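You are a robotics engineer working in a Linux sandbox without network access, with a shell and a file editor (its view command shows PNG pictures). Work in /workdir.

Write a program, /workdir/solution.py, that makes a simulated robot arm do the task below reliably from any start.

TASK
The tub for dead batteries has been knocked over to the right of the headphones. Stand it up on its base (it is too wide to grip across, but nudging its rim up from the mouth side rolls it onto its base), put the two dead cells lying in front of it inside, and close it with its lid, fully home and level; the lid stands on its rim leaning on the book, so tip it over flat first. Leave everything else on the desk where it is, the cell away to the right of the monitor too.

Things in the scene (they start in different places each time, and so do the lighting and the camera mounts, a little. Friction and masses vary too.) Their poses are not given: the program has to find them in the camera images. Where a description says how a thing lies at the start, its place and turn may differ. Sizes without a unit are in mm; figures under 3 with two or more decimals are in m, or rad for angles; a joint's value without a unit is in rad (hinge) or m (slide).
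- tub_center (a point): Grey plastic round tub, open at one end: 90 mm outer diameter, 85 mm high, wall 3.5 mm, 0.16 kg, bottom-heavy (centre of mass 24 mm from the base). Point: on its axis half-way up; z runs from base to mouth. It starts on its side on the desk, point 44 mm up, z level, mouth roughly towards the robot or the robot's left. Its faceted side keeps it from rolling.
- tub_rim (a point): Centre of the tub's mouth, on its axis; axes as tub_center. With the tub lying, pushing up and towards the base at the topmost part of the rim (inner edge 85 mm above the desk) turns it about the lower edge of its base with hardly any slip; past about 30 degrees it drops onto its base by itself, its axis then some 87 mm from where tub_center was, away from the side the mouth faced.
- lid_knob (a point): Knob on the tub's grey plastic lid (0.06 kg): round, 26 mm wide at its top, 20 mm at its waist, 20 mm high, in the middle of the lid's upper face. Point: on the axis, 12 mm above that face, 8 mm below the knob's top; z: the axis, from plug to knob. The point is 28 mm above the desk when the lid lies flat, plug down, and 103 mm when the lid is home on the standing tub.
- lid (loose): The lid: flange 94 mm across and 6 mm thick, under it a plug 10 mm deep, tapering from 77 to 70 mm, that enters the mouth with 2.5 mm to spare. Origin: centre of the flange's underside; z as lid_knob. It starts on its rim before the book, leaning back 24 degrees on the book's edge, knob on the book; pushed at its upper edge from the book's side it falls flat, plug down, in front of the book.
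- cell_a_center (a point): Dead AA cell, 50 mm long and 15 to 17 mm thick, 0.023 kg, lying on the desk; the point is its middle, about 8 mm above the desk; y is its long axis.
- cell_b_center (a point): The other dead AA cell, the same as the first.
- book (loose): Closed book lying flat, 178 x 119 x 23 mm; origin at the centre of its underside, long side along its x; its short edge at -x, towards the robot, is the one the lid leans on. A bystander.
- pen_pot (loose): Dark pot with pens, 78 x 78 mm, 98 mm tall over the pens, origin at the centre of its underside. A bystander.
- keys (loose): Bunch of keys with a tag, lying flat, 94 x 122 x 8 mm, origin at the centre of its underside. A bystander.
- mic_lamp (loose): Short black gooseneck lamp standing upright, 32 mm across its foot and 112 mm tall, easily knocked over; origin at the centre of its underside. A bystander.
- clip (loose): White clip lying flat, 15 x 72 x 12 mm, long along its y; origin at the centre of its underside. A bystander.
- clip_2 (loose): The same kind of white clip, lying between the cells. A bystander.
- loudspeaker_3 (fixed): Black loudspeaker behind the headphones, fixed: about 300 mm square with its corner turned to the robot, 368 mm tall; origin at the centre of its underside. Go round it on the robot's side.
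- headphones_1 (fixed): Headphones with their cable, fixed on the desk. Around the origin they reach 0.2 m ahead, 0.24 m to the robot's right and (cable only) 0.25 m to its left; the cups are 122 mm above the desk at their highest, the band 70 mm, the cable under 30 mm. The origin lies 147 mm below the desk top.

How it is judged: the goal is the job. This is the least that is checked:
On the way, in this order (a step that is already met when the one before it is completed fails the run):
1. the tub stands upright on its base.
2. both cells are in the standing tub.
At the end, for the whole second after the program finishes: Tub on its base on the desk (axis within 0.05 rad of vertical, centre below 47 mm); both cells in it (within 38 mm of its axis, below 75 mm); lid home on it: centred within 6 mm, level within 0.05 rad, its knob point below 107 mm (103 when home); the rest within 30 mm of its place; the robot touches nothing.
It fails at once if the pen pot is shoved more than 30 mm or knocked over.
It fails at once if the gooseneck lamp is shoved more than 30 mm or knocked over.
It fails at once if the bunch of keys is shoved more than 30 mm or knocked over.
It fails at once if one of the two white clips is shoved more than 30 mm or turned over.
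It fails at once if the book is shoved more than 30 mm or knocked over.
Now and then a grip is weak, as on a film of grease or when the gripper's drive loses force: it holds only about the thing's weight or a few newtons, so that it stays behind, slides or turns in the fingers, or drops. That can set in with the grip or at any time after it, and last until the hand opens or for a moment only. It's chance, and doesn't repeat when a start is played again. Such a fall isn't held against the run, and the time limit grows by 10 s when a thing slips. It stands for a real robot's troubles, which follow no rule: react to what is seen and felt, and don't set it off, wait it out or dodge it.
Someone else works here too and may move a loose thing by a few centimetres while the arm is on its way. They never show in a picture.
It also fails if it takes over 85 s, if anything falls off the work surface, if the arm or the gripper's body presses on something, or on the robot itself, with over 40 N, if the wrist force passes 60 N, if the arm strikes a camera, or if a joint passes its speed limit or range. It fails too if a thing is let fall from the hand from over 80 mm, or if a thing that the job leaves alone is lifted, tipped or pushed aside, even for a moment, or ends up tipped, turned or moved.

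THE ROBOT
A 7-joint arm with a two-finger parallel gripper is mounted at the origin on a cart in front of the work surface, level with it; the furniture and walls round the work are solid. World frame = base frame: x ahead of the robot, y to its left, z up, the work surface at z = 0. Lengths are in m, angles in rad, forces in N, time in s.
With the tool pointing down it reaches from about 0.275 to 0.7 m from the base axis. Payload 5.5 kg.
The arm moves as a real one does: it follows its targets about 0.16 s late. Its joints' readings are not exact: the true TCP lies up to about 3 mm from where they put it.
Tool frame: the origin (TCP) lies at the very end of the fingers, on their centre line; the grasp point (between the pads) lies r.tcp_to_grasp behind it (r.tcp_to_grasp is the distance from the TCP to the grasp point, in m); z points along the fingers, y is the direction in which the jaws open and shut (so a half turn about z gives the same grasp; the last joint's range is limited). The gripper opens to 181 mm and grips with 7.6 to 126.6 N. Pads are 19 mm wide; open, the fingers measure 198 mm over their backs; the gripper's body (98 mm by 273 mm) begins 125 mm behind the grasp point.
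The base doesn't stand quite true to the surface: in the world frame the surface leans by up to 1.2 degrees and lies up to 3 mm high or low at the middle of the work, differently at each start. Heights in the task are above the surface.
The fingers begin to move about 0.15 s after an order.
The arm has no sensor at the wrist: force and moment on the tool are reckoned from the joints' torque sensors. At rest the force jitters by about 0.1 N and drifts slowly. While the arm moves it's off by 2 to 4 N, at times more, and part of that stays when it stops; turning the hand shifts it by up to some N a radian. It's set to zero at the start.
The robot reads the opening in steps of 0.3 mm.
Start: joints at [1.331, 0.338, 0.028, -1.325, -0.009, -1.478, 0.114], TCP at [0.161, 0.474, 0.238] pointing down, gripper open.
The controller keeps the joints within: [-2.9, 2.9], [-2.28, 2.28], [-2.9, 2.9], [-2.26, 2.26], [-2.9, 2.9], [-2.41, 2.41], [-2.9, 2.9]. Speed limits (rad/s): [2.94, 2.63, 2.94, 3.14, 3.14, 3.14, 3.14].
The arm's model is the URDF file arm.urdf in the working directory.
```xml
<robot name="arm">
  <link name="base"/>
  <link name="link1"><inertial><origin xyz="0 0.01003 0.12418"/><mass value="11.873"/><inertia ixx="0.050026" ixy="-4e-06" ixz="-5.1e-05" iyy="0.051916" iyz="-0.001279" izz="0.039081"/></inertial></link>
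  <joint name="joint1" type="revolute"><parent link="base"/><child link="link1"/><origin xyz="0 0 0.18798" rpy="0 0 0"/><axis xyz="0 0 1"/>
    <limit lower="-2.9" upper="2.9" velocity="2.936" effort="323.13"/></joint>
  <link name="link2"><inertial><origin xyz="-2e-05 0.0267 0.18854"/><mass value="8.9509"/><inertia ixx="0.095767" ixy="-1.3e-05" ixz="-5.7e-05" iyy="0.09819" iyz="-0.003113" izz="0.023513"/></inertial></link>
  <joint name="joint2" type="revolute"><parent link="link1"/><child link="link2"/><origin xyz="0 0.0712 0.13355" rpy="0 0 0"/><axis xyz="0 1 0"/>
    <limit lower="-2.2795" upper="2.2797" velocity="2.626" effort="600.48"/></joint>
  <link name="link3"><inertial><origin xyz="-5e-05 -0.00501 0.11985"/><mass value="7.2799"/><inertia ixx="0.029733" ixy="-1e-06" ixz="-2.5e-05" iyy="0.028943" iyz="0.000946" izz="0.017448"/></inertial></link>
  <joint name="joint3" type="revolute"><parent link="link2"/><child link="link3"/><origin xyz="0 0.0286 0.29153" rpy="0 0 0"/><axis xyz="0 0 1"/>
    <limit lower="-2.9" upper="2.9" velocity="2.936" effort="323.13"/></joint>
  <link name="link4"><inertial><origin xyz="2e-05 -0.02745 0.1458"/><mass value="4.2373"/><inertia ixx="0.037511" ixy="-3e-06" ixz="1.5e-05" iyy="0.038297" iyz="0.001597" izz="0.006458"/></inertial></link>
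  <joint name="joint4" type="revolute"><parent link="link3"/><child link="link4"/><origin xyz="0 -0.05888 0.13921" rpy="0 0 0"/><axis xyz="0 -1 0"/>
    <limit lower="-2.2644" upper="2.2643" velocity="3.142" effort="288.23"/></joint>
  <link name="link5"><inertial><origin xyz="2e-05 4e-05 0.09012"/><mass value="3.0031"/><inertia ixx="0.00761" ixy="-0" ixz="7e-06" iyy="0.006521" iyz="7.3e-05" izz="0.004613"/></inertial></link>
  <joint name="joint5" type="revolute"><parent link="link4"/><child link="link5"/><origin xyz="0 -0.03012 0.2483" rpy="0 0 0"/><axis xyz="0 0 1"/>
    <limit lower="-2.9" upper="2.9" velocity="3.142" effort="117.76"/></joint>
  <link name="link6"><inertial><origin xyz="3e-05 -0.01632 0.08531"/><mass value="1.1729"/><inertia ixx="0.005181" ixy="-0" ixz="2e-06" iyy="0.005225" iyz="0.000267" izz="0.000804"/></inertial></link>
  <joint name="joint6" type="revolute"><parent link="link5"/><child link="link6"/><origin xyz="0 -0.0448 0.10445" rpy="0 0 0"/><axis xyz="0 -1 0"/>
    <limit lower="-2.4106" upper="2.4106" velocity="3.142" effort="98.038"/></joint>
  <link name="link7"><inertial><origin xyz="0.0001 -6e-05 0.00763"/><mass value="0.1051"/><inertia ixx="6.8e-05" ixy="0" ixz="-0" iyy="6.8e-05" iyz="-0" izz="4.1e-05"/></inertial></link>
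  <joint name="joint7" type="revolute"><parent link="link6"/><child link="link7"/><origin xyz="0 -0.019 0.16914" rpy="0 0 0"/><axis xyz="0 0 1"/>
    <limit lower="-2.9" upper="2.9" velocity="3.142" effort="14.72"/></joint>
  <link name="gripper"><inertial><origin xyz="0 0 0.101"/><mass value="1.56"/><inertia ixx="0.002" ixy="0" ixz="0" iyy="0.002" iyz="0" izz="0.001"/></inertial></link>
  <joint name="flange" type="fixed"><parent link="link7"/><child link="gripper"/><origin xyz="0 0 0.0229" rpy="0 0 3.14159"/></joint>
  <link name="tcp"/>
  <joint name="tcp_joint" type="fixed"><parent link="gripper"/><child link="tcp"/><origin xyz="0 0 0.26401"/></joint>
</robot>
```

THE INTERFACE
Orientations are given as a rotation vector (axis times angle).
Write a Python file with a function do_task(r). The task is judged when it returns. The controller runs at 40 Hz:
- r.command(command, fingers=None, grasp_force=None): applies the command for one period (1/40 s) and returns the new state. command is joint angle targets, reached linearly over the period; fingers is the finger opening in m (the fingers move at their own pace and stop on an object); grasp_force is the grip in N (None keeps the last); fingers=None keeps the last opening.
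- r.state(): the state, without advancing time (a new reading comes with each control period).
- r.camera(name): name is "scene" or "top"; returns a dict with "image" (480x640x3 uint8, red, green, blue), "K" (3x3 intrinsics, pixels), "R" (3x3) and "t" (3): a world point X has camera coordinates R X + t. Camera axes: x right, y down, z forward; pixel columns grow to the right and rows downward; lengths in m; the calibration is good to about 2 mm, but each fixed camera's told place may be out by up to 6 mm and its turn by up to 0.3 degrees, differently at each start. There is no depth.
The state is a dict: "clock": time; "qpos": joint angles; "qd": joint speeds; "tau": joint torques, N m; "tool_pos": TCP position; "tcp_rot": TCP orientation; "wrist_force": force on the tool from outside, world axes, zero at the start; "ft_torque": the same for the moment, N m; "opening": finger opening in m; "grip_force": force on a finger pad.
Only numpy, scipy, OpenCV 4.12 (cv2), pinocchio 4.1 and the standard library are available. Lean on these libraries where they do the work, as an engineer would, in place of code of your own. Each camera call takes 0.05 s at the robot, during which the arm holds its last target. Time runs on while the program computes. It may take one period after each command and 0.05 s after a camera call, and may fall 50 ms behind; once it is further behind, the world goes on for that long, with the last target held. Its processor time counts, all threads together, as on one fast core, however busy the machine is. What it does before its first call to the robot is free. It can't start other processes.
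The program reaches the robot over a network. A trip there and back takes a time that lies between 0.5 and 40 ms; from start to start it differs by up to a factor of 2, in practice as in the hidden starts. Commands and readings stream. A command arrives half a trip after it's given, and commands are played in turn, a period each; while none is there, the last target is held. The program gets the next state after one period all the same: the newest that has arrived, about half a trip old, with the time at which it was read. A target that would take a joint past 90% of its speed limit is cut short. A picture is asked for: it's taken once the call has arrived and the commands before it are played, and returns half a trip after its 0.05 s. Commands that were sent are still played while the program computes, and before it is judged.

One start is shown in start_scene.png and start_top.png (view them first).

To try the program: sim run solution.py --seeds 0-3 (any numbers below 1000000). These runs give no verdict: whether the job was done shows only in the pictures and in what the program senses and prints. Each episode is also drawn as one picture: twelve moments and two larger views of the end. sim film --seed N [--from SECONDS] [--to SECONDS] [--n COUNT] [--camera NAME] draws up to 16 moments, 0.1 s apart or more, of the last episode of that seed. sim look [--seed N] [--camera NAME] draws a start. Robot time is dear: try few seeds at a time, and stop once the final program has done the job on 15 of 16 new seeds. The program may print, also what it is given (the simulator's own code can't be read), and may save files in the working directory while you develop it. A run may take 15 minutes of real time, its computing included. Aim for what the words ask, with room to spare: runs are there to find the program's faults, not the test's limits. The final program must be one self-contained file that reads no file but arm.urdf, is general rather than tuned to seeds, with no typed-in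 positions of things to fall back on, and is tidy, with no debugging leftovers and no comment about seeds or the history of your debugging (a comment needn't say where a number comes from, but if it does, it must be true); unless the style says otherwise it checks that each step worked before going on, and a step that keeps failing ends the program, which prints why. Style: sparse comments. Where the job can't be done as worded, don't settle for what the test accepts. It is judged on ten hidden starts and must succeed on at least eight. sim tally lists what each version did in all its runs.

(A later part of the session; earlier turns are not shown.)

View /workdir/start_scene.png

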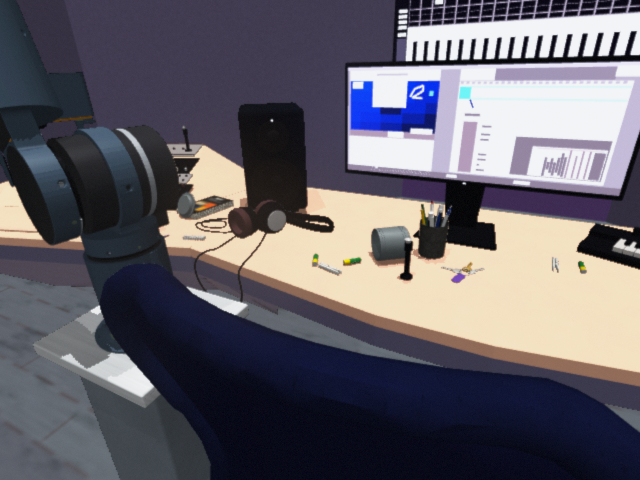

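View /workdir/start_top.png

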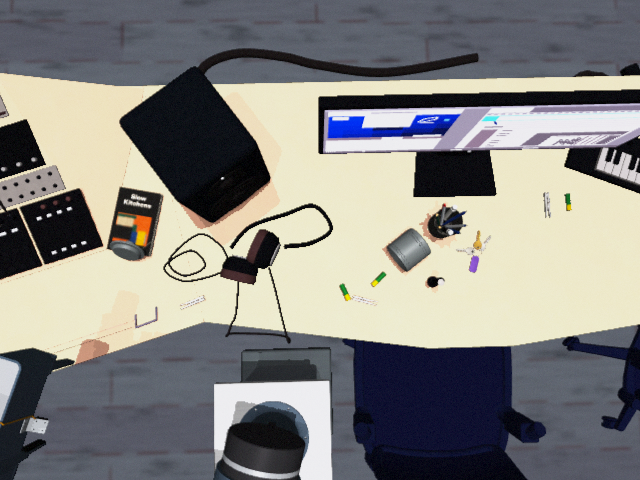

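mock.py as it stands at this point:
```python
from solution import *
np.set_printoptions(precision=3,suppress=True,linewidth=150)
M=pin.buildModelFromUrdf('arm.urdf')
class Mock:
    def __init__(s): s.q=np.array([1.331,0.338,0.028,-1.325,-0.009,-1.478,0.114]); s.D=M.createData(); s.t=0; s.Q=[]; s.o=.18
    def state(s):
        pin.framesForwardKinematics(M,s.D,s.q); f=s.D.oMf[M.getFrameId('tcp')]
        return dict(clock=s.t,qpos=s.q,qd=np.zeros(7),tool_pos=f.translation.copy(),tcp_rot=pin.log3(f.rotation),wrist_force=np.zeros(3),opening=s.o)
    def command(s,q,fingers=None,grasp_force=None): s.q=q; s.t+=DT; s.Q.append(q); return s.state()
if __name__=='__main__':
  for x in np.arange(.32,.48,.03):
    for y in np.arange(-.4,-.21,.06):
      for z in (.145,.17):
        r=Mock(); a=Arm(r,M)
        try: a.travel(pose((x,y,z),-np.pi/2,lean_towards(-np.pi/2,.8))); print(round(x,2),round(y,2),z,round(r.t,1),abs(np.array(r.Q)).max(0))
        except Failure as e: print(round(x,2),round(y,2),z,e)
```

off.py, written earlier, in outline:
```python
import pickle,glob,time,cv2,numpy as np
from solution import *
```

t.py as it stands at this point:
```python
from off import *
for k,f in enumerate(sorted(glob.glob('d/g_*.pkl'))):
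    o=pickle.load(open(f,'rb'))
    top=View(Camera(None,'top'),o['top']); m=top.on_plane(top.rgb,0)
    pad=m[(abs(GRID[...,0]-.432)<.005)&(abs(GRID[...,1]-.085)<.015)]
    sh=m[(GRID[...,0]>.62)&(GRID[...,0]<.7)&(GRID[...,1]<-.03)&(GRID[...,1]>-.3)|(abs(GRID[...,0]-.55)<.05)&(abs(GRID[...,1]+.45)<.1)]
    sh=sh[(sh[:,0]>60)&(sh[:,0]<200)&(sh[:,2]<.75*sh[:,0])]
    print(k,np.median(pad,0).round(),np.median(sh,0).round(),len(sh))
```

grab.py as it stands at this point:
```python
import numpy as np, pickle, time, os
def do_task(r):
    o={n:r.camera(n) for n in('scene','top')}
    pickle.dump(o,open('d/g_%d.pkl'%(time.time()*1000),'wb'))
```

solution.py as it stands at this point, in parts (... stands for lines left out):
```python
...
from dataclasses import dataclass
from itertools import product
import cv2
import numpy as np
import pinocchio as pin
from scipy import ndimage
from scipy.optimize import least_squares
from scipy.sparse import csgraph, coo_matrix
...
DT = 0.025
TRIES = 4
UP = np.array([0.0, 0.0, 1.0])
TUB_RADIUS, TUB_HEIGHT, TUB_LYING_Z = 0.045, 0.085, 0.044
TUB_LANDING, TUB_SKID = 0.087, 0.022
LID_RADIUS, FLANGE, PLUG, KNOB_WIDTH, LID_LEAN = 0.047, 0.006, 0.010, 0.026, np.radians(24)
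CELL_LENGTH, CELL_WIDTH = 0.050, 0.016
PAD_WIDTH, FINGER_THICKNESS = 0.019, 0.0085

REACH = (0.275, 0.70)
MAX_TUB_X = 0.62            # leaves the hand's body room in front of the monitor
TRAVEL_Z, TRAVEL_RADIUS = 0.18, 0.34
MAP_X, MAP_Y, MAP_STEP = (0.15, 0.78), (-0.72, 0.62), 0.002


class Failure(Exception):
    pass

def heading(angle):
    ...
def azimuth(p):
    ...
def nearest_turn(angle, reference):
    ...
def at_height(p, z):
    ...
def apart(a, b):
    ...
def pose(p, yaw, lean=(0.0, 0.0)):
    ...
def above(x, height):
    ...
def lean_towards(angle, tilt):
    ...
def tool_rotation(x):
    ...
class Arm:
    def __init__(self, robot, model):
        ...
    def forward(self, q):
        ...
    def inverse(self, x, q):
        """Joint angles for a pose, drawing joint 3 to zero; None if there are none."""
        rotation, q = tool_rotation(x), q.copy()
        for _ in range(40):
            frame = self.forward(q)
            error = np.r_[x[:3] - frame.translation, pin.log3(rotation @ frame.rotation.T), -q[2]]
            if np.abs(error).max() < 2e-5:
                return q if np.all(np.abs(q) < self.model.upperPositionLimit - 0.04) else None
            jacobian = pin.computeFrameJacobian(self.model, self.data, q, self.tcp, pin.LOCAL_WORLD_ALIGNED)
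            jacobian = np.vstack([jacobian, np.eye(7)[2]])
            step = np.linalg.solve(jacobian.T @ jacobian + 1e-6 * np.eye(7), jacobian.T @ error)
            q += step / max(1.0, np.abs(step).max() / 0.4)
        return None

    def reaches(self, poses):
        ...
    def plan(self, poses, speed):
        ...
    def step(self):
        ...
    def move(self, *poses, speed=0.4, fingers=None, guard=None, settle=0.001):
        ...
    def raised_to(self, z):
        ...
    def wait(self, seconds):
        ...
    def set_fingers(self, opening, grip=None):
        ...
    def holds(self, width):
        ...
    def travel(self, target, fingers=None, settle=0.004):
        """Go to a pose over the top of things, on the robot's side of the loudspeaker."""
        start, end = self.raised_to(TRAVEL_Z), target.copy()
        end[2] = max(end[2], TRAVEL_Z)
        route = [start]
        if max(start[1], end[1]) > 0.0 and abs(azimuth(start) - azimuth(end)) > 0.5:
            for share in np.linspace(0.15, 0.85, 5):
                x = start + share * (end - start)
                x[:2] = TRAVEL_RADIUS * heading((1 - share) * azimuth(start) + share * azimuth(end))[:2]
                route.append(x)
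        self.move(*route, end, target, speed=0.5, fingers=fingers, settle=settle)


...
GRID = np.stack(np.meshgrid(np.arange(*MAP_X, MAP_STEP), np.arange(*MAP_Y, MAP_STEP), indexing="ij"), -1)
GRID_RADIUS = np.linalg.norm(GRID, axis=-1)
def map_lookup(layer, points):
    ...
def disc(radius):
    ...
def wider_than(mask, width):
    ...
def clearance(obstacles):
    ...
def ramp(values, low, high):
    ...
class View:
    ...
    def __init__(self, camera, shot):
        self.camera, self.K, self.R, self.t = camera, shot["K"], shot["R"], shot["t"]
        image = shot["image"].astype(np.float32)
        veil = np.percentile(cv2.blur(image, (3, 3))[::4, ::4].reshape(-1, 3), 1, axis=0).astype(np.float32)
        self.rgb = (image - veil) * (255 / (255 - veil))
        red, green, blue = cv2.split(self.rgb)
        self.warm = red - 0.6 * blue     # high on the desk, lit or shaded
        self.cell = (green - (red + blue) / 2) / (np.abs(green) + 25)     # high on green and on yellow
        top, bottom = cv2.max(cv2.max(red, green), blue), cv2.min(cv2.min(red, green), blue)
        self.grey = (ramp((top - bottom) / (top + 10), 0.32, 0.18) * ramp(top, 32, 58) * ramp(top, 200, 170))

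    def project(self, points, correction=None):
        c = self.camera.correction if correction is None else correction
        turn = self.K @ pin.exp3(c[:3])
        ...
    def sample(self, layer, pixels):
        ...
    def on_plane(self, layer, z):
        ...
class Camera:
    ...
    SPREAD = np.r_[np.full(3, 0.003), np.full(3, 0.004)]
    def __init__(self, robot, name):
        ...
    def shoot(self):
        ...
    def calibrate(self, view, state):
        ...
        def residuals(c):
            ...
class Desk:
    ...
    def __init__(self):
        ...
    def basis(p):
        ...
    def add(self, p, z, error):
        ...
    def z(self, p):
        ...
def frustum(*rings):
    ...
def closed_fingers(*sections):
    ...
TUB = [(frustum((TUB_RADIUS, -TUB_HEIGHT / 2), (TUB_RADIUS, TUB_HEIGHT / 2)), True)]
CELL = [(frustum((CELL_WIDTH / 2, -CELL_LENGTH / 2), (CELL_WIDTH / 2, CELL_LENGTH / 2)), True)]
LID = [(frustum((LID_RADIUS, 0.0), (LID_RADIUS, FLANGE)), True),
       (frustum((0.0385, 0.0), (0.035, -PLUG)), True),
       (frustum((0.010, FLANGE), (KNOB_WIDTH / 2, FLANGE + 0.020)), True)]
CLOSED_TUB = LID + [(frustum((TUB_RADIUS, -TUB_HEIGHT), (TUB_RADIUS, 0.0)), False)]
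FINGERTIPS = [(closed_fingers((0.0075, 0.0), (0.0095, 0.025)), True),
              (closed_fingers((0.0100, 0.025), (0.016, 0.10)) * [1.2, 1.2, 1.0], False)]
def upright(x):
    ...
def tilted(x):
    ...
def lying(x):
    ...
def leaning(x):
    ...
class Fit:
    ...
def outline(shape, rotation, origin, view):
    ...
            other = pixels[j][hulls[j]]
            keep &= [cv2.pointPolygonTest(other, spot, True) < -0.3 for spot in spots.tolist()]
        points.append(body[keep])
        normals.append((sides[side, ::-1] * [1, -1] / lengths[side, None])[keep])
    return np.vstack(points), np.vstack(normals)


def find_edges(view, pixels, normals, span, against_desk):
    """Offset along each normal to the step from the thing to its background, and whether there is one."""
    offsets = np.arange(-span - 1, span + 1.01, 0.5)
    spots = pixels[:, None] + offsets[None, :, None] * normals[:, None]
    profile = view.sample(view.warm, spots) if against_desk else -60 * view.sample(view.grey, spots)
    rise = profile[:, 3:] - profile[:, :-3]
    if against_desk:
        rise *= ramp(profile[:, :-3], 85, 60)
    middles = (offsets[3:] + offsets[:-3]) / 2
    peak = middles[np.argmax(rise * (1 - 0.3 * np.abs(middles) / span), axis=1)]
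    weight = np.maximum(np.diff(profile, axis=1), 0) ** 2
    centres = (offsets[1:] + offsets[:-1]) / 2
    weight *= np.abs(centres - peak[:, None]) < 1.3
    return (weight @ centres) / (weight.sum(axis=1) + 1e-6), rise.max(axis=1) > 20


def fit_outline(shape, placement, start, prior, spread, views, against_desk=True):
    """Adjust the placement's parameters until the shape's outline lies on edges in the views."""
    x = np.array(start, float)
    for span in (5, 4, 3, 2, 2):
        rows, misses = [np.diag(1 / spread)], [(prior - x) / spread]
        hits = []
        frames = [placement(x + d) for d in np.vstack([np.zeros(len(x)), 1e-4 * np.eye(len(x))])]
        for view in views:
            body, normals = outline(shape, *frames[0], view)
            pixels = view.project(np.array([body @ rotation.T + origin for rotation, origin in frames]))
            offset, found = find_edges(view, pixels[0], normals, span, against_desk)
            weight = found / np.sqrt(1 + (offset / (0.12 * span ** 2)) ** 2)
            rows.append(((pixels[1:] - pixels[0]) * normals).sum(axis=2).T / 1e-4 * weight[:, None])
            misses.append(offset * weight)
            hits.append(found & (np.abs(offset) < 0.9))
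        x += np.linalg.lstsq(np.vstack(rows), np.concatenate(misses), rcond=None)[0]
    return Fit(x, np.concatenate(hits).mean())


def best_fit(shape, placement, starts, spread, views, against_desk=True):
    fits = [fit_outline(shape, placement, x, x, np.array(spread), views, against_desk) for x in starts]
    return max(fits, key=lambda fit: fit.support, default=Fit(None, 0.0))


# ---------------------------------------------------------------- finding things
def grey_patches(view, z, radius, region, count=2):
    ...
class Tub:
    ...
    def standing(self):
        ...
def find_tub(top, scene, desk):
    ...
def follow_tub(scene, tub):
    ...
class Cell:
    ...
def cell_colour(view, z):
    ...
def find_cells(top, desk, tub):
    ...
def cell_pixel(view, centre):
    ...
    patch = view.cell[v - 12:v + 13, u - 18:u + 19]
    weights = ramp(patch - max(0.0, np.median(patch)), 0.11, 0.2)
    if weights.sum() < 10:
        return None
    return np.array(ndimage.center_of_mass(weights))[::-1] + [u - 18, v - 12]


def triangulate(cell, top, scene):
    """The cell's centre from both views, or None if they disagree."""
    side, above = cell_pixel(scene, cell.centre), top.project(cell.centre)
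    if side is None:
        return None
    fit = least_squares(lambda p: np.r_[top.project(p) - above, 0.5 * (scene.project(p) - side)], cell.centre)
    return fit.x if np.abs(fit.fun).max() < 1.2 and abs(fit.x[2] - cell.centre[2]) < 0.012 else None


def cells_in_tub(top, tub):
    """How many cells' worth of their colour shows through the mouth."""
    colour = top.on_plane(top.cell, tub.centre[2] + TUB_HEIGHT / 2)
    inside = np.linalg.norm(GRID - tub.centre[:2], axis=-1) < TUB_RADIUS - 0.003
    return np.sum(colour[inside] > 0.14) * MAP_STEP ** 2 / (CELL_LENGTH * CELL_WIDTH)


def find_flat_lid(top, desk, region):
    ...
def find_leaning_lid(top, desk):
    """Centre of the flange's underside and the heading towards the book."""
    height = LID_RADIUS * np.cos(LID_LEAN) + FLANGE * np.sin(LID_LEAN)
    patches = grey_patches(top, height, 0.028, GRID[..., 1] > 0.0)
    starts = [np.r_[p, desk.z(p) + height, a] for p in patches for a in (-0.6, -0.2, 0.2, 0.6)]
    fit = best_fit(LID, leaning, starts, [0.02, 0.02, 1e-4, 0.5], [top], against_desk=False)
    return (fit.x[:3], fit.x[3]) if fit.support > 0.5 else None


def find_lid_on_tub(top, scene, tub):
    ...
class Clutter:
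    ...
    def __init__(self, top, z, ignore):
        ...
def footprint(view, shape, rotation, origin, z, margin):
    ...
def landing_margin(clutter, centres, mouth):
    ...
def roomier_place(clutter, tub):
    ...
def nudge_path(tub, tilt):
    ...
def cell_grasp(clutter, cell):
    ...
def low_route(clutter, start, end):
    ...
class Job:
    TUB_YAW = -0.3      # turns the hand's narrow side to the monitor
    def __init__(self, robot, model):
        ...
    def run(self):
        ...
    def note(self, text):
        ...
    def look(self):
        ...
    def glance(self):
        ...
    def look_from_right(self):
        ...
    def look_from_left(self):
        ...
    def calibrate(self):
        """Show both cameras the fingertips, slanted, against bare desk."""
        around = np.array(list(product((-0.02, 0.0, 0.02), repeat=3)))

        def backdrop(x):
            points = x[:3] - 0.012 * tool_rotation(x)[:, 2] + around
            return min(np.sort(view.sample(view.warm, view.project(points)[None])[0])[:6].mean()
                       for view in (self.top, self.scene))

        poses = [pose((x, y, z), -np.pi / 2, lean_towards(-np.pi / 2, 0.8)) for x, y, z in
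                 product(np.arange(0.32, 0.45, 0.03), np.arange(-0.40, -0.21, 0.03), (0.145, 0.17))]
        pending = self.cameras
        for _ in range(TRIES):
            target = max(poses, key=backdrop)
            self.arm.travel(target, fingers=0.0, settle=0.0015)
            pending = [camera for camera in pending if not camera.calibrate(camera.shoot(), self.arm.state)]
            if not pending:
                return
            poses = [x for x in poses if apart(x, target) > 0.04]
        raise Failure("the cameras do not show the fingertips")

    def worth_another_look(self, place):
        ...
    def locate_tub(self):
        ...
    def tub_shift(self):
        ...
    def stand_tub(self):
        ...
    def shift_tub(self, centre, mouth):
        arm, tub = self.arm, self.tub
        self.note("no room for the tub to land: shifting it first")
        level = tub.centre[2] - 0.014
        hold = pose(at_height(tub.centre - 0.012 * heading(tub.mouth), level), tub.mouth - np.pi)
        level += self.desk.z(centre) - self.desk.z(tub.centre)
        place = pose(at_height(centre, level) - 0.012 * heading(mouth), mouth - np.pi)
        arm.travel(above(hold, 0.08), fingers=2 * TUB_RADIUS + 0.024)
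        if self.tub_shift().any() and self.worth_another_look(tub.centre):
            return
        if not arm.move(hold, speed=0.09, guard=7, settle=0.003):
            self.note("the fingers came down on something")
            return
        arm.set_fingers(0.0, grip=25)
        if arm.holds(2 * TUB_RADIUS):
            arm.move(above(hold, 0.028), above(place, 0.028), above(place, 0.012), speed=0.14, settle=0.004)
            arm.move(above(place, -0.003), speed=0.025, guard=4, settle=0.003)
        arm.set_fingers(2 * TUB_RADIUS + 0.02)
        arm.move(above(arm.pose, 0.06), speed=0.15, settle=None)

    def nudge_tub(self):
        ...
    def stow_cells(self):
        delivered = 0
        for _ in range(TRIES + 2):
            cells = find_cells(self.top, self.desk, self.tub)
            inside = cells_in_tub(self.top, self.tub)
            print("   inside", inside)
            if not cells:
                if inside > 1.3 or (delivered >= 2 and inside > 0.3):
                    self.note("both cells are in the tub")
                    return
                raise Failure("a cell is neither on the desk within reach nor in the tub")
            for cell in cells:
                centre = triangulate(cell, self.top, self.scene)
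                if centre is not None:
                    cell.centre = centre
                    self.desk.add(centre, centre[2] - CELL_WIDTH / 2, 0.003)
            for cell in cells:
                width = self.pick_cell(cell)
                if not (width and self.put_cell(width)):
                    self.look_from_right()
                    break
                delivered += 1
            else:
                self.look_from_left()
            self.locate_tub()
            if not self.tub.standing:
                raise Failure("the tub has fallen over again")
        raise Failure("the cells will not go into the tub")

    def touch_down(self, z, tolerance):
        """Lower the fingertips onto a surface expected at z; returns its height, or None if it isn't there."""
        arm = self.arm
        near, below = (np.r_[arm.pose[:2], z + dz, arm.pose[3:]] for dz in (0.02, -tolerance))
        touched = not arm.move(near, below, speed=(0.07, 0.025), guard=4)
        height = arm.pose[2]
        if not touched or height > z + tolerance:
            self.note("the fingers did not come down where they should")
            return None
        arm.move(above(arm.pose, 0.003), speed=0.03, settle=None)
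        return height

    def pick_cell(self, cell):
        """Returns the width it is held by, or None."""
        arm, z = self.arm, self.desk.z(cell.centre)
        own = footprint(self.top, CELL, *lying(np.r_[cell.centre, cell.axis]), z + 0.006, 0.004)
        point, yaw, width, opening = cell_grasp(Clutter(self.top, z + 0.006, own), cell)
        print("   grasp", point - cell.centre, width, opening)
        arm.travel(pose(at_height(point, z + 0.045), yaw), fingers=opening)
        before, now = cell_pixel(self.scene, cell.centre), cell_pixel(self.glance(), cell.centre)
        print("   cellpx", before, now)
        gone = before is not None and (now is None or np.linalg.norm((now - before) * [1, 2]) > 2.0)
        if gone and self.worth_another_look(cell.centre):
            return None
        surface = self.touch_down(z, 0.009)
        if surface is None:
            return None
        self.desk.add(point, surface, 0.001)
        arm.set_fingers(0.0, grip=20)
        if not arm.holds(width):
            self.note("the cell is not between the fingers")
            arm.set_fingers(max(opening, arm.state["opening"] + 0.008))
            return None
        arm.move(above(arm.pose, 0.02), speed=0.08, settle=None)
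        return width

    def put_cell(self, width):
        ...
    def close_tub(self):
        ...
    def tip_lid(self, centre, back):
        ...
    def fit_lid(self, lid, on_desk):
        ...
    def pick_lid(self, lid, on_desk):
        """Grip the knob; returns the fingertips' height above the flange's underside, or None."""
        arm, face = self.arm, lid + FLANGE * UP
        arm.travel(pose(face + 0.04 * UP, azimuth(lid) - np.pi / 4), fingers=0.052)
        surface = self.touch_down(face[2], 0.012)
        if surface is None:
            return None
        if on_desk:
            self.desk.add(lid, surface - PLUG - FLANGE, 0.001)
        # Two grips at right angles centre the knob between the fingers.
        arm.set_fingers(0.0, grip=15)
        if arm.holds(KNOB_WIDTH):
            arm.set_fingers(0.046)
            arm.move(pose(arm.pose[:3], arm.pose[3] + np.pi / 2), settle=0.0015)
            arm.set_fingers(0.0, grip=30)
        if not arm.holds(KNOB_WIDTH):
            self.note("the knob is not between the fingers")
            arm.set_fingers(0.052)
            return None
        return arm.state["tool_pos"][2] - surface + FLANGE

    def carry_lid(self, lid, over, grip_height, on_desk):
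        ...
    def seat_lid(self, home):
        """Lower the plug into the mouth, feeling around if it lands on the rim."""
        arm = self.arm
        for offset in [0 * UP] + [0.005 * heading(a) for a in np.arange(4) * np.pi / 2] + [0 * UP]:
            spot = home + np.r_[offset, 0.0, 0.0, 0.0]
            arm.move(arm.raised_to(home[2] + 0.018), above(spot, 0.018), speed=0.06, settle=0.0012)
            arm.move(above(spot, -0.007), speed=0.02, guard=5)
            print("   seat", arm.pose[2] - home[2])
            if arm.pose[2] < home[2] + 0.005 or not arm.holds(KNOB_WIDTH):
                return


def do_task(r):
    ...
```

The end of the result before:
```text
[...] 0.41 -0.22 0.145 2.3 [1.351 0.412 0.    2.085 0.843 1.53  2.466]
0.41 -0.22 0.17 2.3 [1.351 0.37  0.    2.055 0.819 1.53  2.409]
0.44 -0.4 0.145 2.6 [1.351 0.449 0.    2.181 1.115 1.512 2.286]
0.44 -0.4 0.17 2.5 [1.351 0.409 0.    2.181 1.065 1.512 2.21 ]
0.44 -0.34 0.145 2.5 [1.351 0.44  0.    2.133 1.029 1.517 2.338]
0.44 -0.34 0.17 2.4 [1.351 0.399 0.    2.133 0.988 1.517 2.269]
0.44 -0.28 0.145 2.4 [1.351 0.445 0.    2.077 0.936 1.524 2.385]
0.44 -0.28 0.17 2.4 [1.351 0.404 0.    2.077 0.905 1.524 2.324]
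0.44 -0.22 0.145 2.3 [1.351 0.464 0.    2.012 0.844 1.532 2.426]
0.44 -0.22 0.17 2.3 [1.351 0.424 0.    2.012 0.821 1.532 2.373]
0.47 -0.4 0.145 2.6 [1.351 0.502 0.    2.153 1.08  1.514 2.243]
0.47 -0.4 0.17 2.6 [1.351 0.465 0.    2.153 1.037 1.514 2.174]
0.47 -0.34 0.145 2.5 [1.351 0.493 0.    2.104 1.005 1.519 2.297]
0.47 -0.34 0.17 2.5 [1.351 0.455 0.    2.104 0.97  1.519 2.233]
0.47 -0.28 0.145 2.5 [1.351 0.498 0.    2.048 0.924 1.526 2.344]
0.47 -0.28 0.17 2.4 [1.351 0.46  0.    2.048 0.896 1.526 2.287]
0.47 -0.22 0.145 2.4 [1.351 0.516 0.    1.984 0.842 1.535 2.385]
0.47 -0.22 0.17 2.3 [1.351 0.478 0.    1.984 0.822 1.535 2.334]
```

```bash
cd /workdir; python3 - <<'E'
s=open('solution.py').read()
def rep(a,b):
    global s
    assert s.count(a)==1,(a,s.count(a)); s=s.replace(a,b)
rep("product(np.arange(0.32, 0.45, 0.03), np.arange(-0.40, -0.21, 0.03), (0.145, 0.17))]","product((0.41, 0.435, 0.46), np.linspace(-0.40, -0.25, 7), (0.145, 0.17))]")
open('solution.py','w').write(s)
E
cat > mc.py <<'E'
from mock import *
rng=np.random.default_rng(0); U=rng.uniform
from collections import Counter
C=Counter(); Qm=np.zeros(7)
for i in range(400):
    r=Mock(); a=Arm(r,M); st=''
    try:
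        st='cal'; a.travel(pose((rng.choice([.41,.435,.46]),U(-.4,-.25),rng.choice([.145,.17])),-np.pi/2,lean_towards(-np.pi/2,.8)))
        tub=Tub(np.array([U(.36,.58),U(-.45,-.17),.044]),U(1.4,3.4))
        R=lambda:a.travel(pose(0.29 * heading(-0.5) + TRAVEL_Z * UP, -0.5))
        L=lambda:a.travel(pose(0.56 * heading(0.96) + 0.13 * UP, 0.0, lean_towards(0.0, 0.55)))
        if i%2:
            st='shift'; h=pose(at_height(tub.centre,.03),tub.mouth-np.pi); a.travel(above(h,.08)); a.move(h); st='R0'; R()
        if np.linalg.norm((tub.centre+.07*heading(tub.mouth))[:2])>.327 and np.linalg.norm((tub.centre-.109*heading(tub.mouth))[:2])<.703:
            st='nudgeplan'
            t,path=next(((t,p) for t in (15,8,0) for p in [nudge_path(tub,np.radians(t))] if a.reaches(p)),(None,None)); C['tilt',t]+=1
            if path is not None:
                st='nudge'; a.travel(above(path[0],.045)); a.move(*path,speed=.1)
        st='R';R()
        for k in range(2):
            st='cell'; p=np.array([U(.28,.5),U(-.4,-.05),.045]); a.travel(pose(p,azimuth(p)+U(-1.57,1.57))); a.move(above(a.pose,-.055))
            st='put'; o=pose(.7*heading(U(-.8,-.4))*U(.7,1)+.14*UP,-.3); a.move(a.raised_to(.14),o); a.move(above(o,-.112))
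        st='L';L(); st='tip'; p=np.array([U(.5,.63),U(.33,.42),.066]); b=U(-.55,0); a.travel(pose(p+.04*UP,b,lean_towards(b,.15))); a.move(above(a.pose,-.04)); L()
        st='lid';p=np.array([U(.36,.52),U(.33,.45),.056]); a.travel(pose(p,azimuth(p)-np.pi/4)); a.move(above(a.pose,-.05)); a.move(pose(a.pose[:3],a.pose[3]+np.pi/2))
        st='carry'; a.travel(o); st='R2'; R(); C['ok']+=1; Qm=np.maximum(Qm,abs(np.array(r.Q)).max(0))
    except Failure as e: C[st]+=1; print(st,e,tub,a.pose)
print(C,Qm)
E
python3 mc.py | tail -30
```

```text
L the arm cannot reach [0.328 0.068 0.18 ] Tub(centre=array([ 0.393, -0.422,  0.044]), mouth=2.2771586485318855) [ 0.578 -0.362  0.028 -0.3    0.     0.   ]
L the arm cannot reach [0.33  0.059 0.18 ] Tub(centre=array([ 0.375, -0.258,  0.044]), mouth=2.8092571260073504) [ 0.532 -0.361  0.028 -0.3    0.     0.   ]
L the arm cannot reach [0.331 0.051 0.18 ] Tub(centre=array([ 0.43 , -0.368,  0.044]), mouth=2.726736878089098) [ 0.495 -0.425  0.028 -0.3    0.     0.   ]
L the arm cannot reach [0.333 0.037 0.18 ] Tub(centre=array([ 0.575, -0.293,  0.044]), mouth=3.2872605098789998) [ 0.488 -0.493  0.028 -0.3    0.     0.   ]
L the arm cannot reach [0.324 0.086 0.18 ] Tub(centre=array([ 0.461, -0.412,  0.044]), mouth=2.227895729736442) [ 0.506 -0.239  0.028 -0.3    0.     0.   ]
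L the arm cannot reach [0.322 0.096 0.18 ] Tub(centre=array([ 0.413, -0.395,  0.044]), mouth=3.327859161309772) [ 0.547 -0.254  0.028 -0.3    0.     0.   ]
L the arm cannot reach [0.323 0.091 0.18 ] Tub(centre=array([ 0.385, -0.342,  0.044]), mouth=1.7445388093753653) [ 0.546 -0.246  0.028 -0.3    0.     0.   ]
L the arm cannot reach [0.332 0.042 0.18 ] Tub(centre=array([ 0.361, -0.263,  0.044]), mouth=2.3713244931913566) [ 0.425 -0.363  0.028 -0.3    0.     0.   ]
L the arm cannot reach [0.333 0.027 0.18 ] Tub(centre=array([ 0.422, -0.445,  0.044]), mouth=1.6466251829518286) [ 0.398 -0.409  0.028 -0.3    0.     0.   ]
L the arm cannot reach [0.332 0.042 0.18 ] Tub(centre=array([ 0.532, -0.324,  0.044]), mouth=1.8484339191038854) [ 0.479 -0.441  0.028 -0.3    0.     0.   ]
L the arm cannot reach [0.332 0.038 0.18 ] Tub(centre=array([ 0.432, -0.249,  0.044]), mouth=2.9241746391332635) [ 0.372 -0.369  0.028 -0.3    0.     0.   ]
L the arm cannot reach [0.333 0.032 0.18 ] Tub(centre=array([ 0.464, -0.297,  0.044]), mouth=1.481499718462569) [ 0.365 -0.353  0.028 -0.3    0.     0.   ]
L the arm cannot reach [0.323 0.09  0.18 ] Tub(centre=array([ 0.51 , -0.419,  0.044]), mouth=2.3140484391921303) [ 0.46  -0.224  0.028 -0.3    0.     0.   ]
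L the arm cannot reach [0.332 0.039 0.18 ] Tub(centre=array([ 0.51 , -0.271,  0.044]), mouth=2.427937952116835) [ 0.463 -0.425  0.028 -0.3    0.     0.   ]
cell the arm cannot reach [ 0.289 -0.105  0.048] Tub(centre=array([ 0.483, -0.407,  0.044]), mouth=2.525212383904134) [ 0.511 -0.246  0.028 -0.3    0.     0.   ]
L the arm cannot reach [0.321 0.098 0.18 ] Tub(centre=array([ 0.522, -0.215,  0.044]), mouth=1.995132031329206) [ 0.523 -0.227  0.028 -0.3    0.     0.   ]
L the arm cannot reach [0.331 0.053 0.18 ] Tub(centre=array([ 0.471, -0.286,  0.044]), mouth=3.2613103136783943) [ 0.452 -0.354  0.028 -0.3    0.     0.   ]
L the arm cannot reach [0.326 0.08  0.18 ] Tub(centre=array([ 0.477, -0.339,  0.044]), mouth=2.387784061349307) [ 0.559 -0.321  0.028 -0.3    0.     0.   ]
L the arm cannot reach [0.326 0.079 0.18 ] Tub(centre=array([ 0.371, -0.219,  0.044]), mouth=2.7274008490636286) [ 0.525 -0.316  0.028 -0.3    0.     0.   ]
L the arm cannot reach [0.333 0.037 0.18 ] Tub(centre=array([ 0.424, -0.441,  0.044]), mouth=1.4577109819755887) [ 0.472 -0.436  0.028 -0.3    0.     0.   ]
L the arm cannot reach [0.327 0.076 0.18 ] Tub(centre=array([ 0.49 , -0.363,  0.044]), mouth=2.6082447759684775) [ 0.503 -0.306  0.028 -0.3    0.     0.   ]
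L the arm cannot reach [0.325 0.083 0.18 ] Tub(centre=array([ 0.47 , -0.442,  0.044]), mouth=2.516465745662978) [ 0.545 -0.313  0.028 -0.3    0.     0.   ]
L the arm cannot reach [0.326 0.078 0.18 ] Tub(centre=array([ 0.559, -0.432,  0.044]), mouth=1.7072225581981777) [ 0.542 -0.32   0.028 -0.3    0.     0.   ]
L the arm cannot reach [0.325 0.085 0.18 ] Tub(centre=array([ 0.395, -0.317,  0.044]), mouth=2.264093968919715) [ 0.607 -0.294  0.028 -0.3    0.     0.   ]
L the arm cannot reach [0.325 0.083 0.18 ] Tub(centre=array([ 0.551, -0.273,  0.044]), mouth=2.881458956910792) [ 0.461 -0.231  0.028 -0.3    0.     0.   ]
L the arm cannot reach [0.321 0.098 0.18 ] Tub(centre=array([ 0.445, -0.211,  0.044]), mouth=2.574869306190992) [ 0.578 -0.256  0.028 -0.3    0.     0.   ]
L the arm cannot reach [0.331 0.052 0.18 ] Tub(centre=array([ 0.363, -0.361,  0.044]), mouth=3.029751216408326) [ 0.442 -0.372  0.028 -0.3    0.     0.   ]
L the arm cannot reach [0.328 0.072 0.18 ] Tub(centre=array([ 0.485, -0.345,  0.044]), mouth=2.2795597913584214) [ 0.551 -0.348  0.028 -0.3    0.     0.   ]
L the arm cannot reach [0.326 0.077 0.18 ] Tub(centre=array([ 0.536, -0.255,  0.044]), mouth=1.7184331857611024) [ 0.525 -0.318  0.028 -0.3    0.     0.   ]
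Counter({'L': 363, ('tilt', 15): 234, 'cell': 37, ('tilt', 8): 33, ('tilt', 0): 5}) [0. 0. 0. 0. 0. 0. 0.]
```

```bash
cd /workdir; python3 - <<'E'
s=open('solution.py').read()
def rep(a,b):
    global s
    assert s.count(a)==1,(a,s.count(a)); s=s.replace(a,b)
rep('''            for share in np.linspace(0.15, 0.85, 5):
                x = start + share * (end - start)
                x[:2] = TRAVEL_RADIUS * heading((1 - share) * azimuth(start) + share * azimuth(end))[:2]
                route.append(x)
''','''            for share in np.linspace(0.25, 0.75, 4):
                angle, yaw = ((1 - share) * a + share * b for a, b in ((azimuth(start), azimuth(end)), (start[3], end[3])))
                route.append(pose(TRAVEL_RADIUS * heading(angle) + TRAVEL_Z * UP, yaw))
''')
rep("upperPositionLimit - 0.04","upperPositionLimit - 0.025")
rep("TRAVEL_Z, TRAVEL_RADIUS = 0.18, 0.34","TRAVEL_Z, TRAVEL_RADIUS = 0.18, 0.36")
open('solution.py','w').write(s)
E
sed -i 's/U(.28,.5),U(-.4,-.05)/U(.33,.5),U(-.4,-.05)/' mc.py; python3 mc.py | tail -30
```

```text
Counter({'ok': 400, ('tilt', 15): 259, ('tilt', 8): 34, ('tilt', 0): 1}) [1.475 1.071 0.    2.233 1.151 1.831 2.443]
```

```bash
cd /workdir; cat solution.py wrap.txt > dev.py; sim run dev.py --seeds 4
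```

```text
seed 4: stopped at 19.68 s: the force at the wrist passed 60 N (19.68 s, 0.2 s of it while the program computed)
  peaks (forces smoothed over 0.04 s; joint_speed as a share of its limit): {'wrist_N': 66.38, 'joint_speed': 0.58}
  printed:
       cal top True [-3.4 -0.2  0.3 -0.2  4.6 -0.2]
       cal scene True [ 0.  -1.  -0.1 -1.8 -0.   0.1]
       desk [ 0.5271 -0.3785] 1.3 was 0.0
      3.1 s  no room for the tub to land: shifting it first
       shift [ 4.18171004e-06 -7.62632554e-06  0.00000000e+00]
       desk [ 0.4957 -0.2948] 1.1 was 1.0
       shift [-6.25644394e-05  9.03969472e-05  0.00000000e+00]
       desk [ 0.515  -0.3898] 0.6 was 1.2
     16.4 s  the tub stands
       inside 0.0
       desk [ 0.4269 -0.0969] 4.3 was 0.6
       desk [ 0.3922 -0.282 ] 3.5 was 1.6
       grasp [0. 0. 0.] 0.016 0.04
       cellpx [284.5298949  241.76971371] [284.49659054 241.90604942]
seed 4 drawn, picture: /workdir/pics/film_18_4.png
1 run
```

```bash
cd /workdir; ls -t d | head -3; sim film --seed 4 --from 3 --to 19.6 --n 16
```

View /workdir/pics/film_18_4.png

```text
r_21781988.pkl
r_21567287.pkl
probe.pkl
picture: /workdir/pics/part_1_4.png
```

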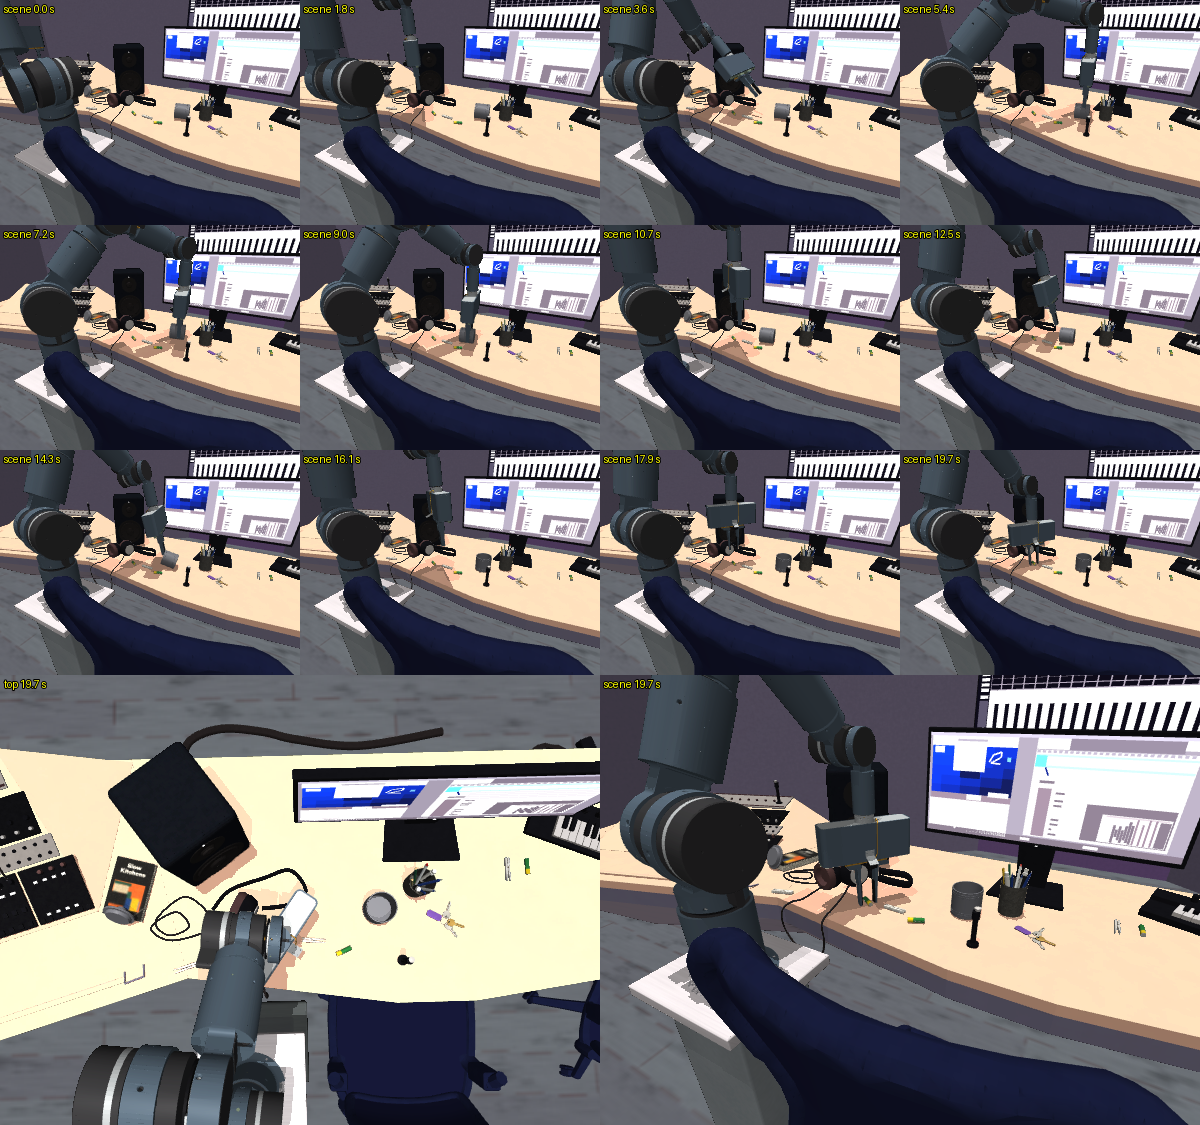

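```bash
cd /workdir; python3 - <<'E'
s=open('solution.py').read()
def rep(a,b,n=1):
    global s
    assert s.count(a)==n,(a,s.count(a)); s=s.replace(a,b)
def between(a,b,new):
    global s
    i=s.index(a);j=s.index(b,i); s=s[:i]+new+s[j:]
rep('''ramp(top, 200, 170))
''','''ramp(top, 200, 170))
        # Each of these steps up from the thing to its background.
        self.cues = {"desk": self.warm, "grey": 60 * (1 - self.grey),
                     "cell": 60 * (1 - np.maximum(ramp(self.cell, 0.06, 0.26), ramp(self.warm, 60, 40)))}
''')
rep('''    profile = view.sample(view.warm, spots) if against_desk else -60 * view.sample(view.grey, spots)
    rise = profile[:, 3:] - profile[:, :-3]
    if against_desk:
        rise *= ramp(profile[:, :-3], 85, 60)
''','''    profile = view.sample(view.cues[cue], spots)
    rise = (profile[:, 3:] - profile[:, :-3]) * ramp(profile[:, :-3], 85, 60)
''')
rep("against_desk=True",'cue="desk"',2); rep("against_desk=False",'cue="grey"'); s=s.replace("against_desk","cue")
between("def triangulate","def cells_in_tub",'''def triangulate(cell, top, scene):
    """The cell's centre from its outline in both views, or None if they disagree."""
    starts = [np.r_[cell.centre + dz * UP, cell.axis] for dz in (0.0, -0.005, 0.005)]
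    fit = best_fit(CELL, lying, starts, [0.003, 0.003, 0.01, 0.1], [top, scene], cue="cell")
    print("   cellfit", fit)
    return fit.x[:3] if fit.support > 0.7 and apart(fit.x, cell.centre) < 0.004 else None


''')
rep("self.desk.add(centre, centre[2] - CELL_WIDTH / 2, 0.003)","self.desk.add(centre, centre[2] - CELL_WIDTH / 2, 0.0015)")
between("    def touch_down","    def pick_cell","")
rep('''        surface = self.touch_down(z, 0.009)
        if surface is None:
            return None
        self.desk.add(point, surface, 0.001)
''','''        # The desk is stiff: the last millimetres are slow enough for the guard to act in time.
        steps = [pose(at_height(point, z + dz), yaw) for dz in (0.022, 0.007, TOUCH)]
        if not arm.move(*steps, speed=(0.07, 0.035, 0.008), guard=4):
            print("   touch", arm.pose[2] - z)
            if arm.pose[2] > z + 0.008:
                self.note("the fingers came down on something")
                return None
            arm.move(above(arm.pose, 0.003), speed=0.03, settle=None)
''')
rep("TRIES = 4\n","TRIES = 4\nTOUCH = -0.005\n")
rep('''        surface = self.touch_down(face[2], 0.012)
        if surface is None:
            return None
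''','''        steps = [np.r_[face + dz * UP, arm.pose[3:]] for dz in (0.024, 0.010, -0.012)]
        if arm.move(*steps, speed=(0.06, 0.03, 0.014), guard=4) or arm.pose[2] > face[2] + 0.013:
            self.note("the fingers did not come down on the lid's face")
            return None
        surface = arm.pose[2]
        arm.move(above(arm.pose, 0.003), speed=0.03, settle=None)
''')
rep('''above(place, 0.012), speed=0.14, settle=0.004)
            arm.move(above(place, -0.003), speed=0.025, guard=4, settle=0.003)''','''above(place, 0.008), speed=0.14, settle=0.004)
            arm.move(place, speed=0.018, guard=4, settle=0.003)''')
rep("speed=0.02, guard=5)","speed=0.016, guard=4)")
open('solution.py','w').write(s)
s=open('wrap.txt').read()
between("    n='d/r","XXX" if 0 else "    pickle.dump","    finally:\n      n='d/r_%d.pkl'%(time.time()*1000%1e8); print(n)\n  ")
open('wrap.txt','w').write(s)
E
cat > t.py <<'E'
from off import *
ims=[]
for k,f in enumerate(sorted(glob.glob('d/g_*.pkl'))):
    o=pickle.load(open(f,'rb'))
    top,scene=[View(Camera(None,n),o[n]) for n in('top','scene')]; d=Desk()
    tub=find_tub(top,scene,d)
    # align the side camera on the tub so that the views agree
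    x=np.r_[tub.centre,tub.mouth]; xt=best_fit(TUB,lying,[x],[.02,.02,1e-4,.5],[top]).x; xs=best_fit(TUB,lying,[xt],[.02,.02,1e-4,.5],[scene]).x
    scene.camera.correction[3:]=scene.R@(xs-xt)[:3]
    for c in find_cells(top,d,tub):
        fit=best_fit(CELL,lying,[np.r_[c.centre+dz*UP,c.axis] for dz in(0,-.005,.005)],[.003,.003,.01,.1],[top,scene],cue='cell')
        print(k,round(fit.support,2),(fit.x-np.r_[c.centre,c.axis])*1000,round((xt[2]-.044)*1000,1))
        ims+=[draw(v,CELL,*lying(fit.x),half=14)[30:210,30:210] for v in(top,scene)]
cv2.imwrite('z0.png',np.vstack([np.hstack(ims[i:i+8]) for i in range(0,56,8)]))
E
python3 t.py
```

View /workdir/z0.png

```text
0 0.81 [  0.0622  -0.0122  -1.6755 -27.9344] -1.6
0 0.79 [  0.0654   0.2094  -1.0344 -27.1247] -1.6
1 0.89 [ 0.225  -0.2391 -1.4229  3.1573] -0.0
1 0.82 [ -0.3941  -0.2492   2.2711 -37.5195] -0.0
2 0.82 [ 0.0005  0.2704 -0.2894  5.4893] -2.6
2 0.76 [  0.1463  -0.0533   2.9572 -23.4457] -2.6
3 0.87 [ 0.212  -0.1211 -2.1435 22.2453] -2.9
3 0.79 [  0.1375   0.3603  -3.2529 -42.8138] -2.9
4 0.87 [ 0.5607  0.1878  0.3947 18.811 ] -2.5
4 0.84 [  0.1533   0.111   -0.805  -20.034 ] -2.5
5 0.81 [ 0.1495 -0.3074  3.1136 -3.9865] 5.2
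5 0.99 [ 0.1391  1.073   7.2479 12.9071] 5.2
6 0.8 [  0.3909  -0.2906  10.5546 -41.5146] 8.6
6 0.85 [ 0.9638  1.4362 11.5725  2.3699] 8.6
7 0.84 [ -0.03     0.4565  -1.4057 -27.3583] -7.4
7 0.72 [-0.3002 -0.4598 -4.5999 26.8953] -7.4
8 0.83 [  0.043   -0.603    4.6176 -13.1659] 4.6
8 0.95 [ 0.1008  1.1325  5.8671 13.528 ] 4.6
9 0.87 [-0.1131  0.7468  1.7457 13.2148] -0.4
9 0.82 [ -0.0084  -0.0614  -1.0933 -20.3687] -0.4
10 0.84 [ 0.1967  0.0054  8.8695 -0.13  ] 4.1
10 0.63 [-0.3119  1.7102  5.9628  6.4813] 4.1
11 0.94 [ 0.2703 -0.664  -4.8112 -3.5544] -3.7
11 0.87 [ -0.3129  -0.1133  -3.4452 -12.3527] -3.7
12 0.81 [  0.3691   0.1502  -3.0007 -27.6701] -1.3
12 0.77 [  0.4481   0.0638  -0.3128 -39.1072] -1.3
13 0.84 [ 0.1102  0.1449  0.339  25.5857] -0.9
13 0.7 [  0.7341   0.1576  -0.748  -50.6023] -0.9
```

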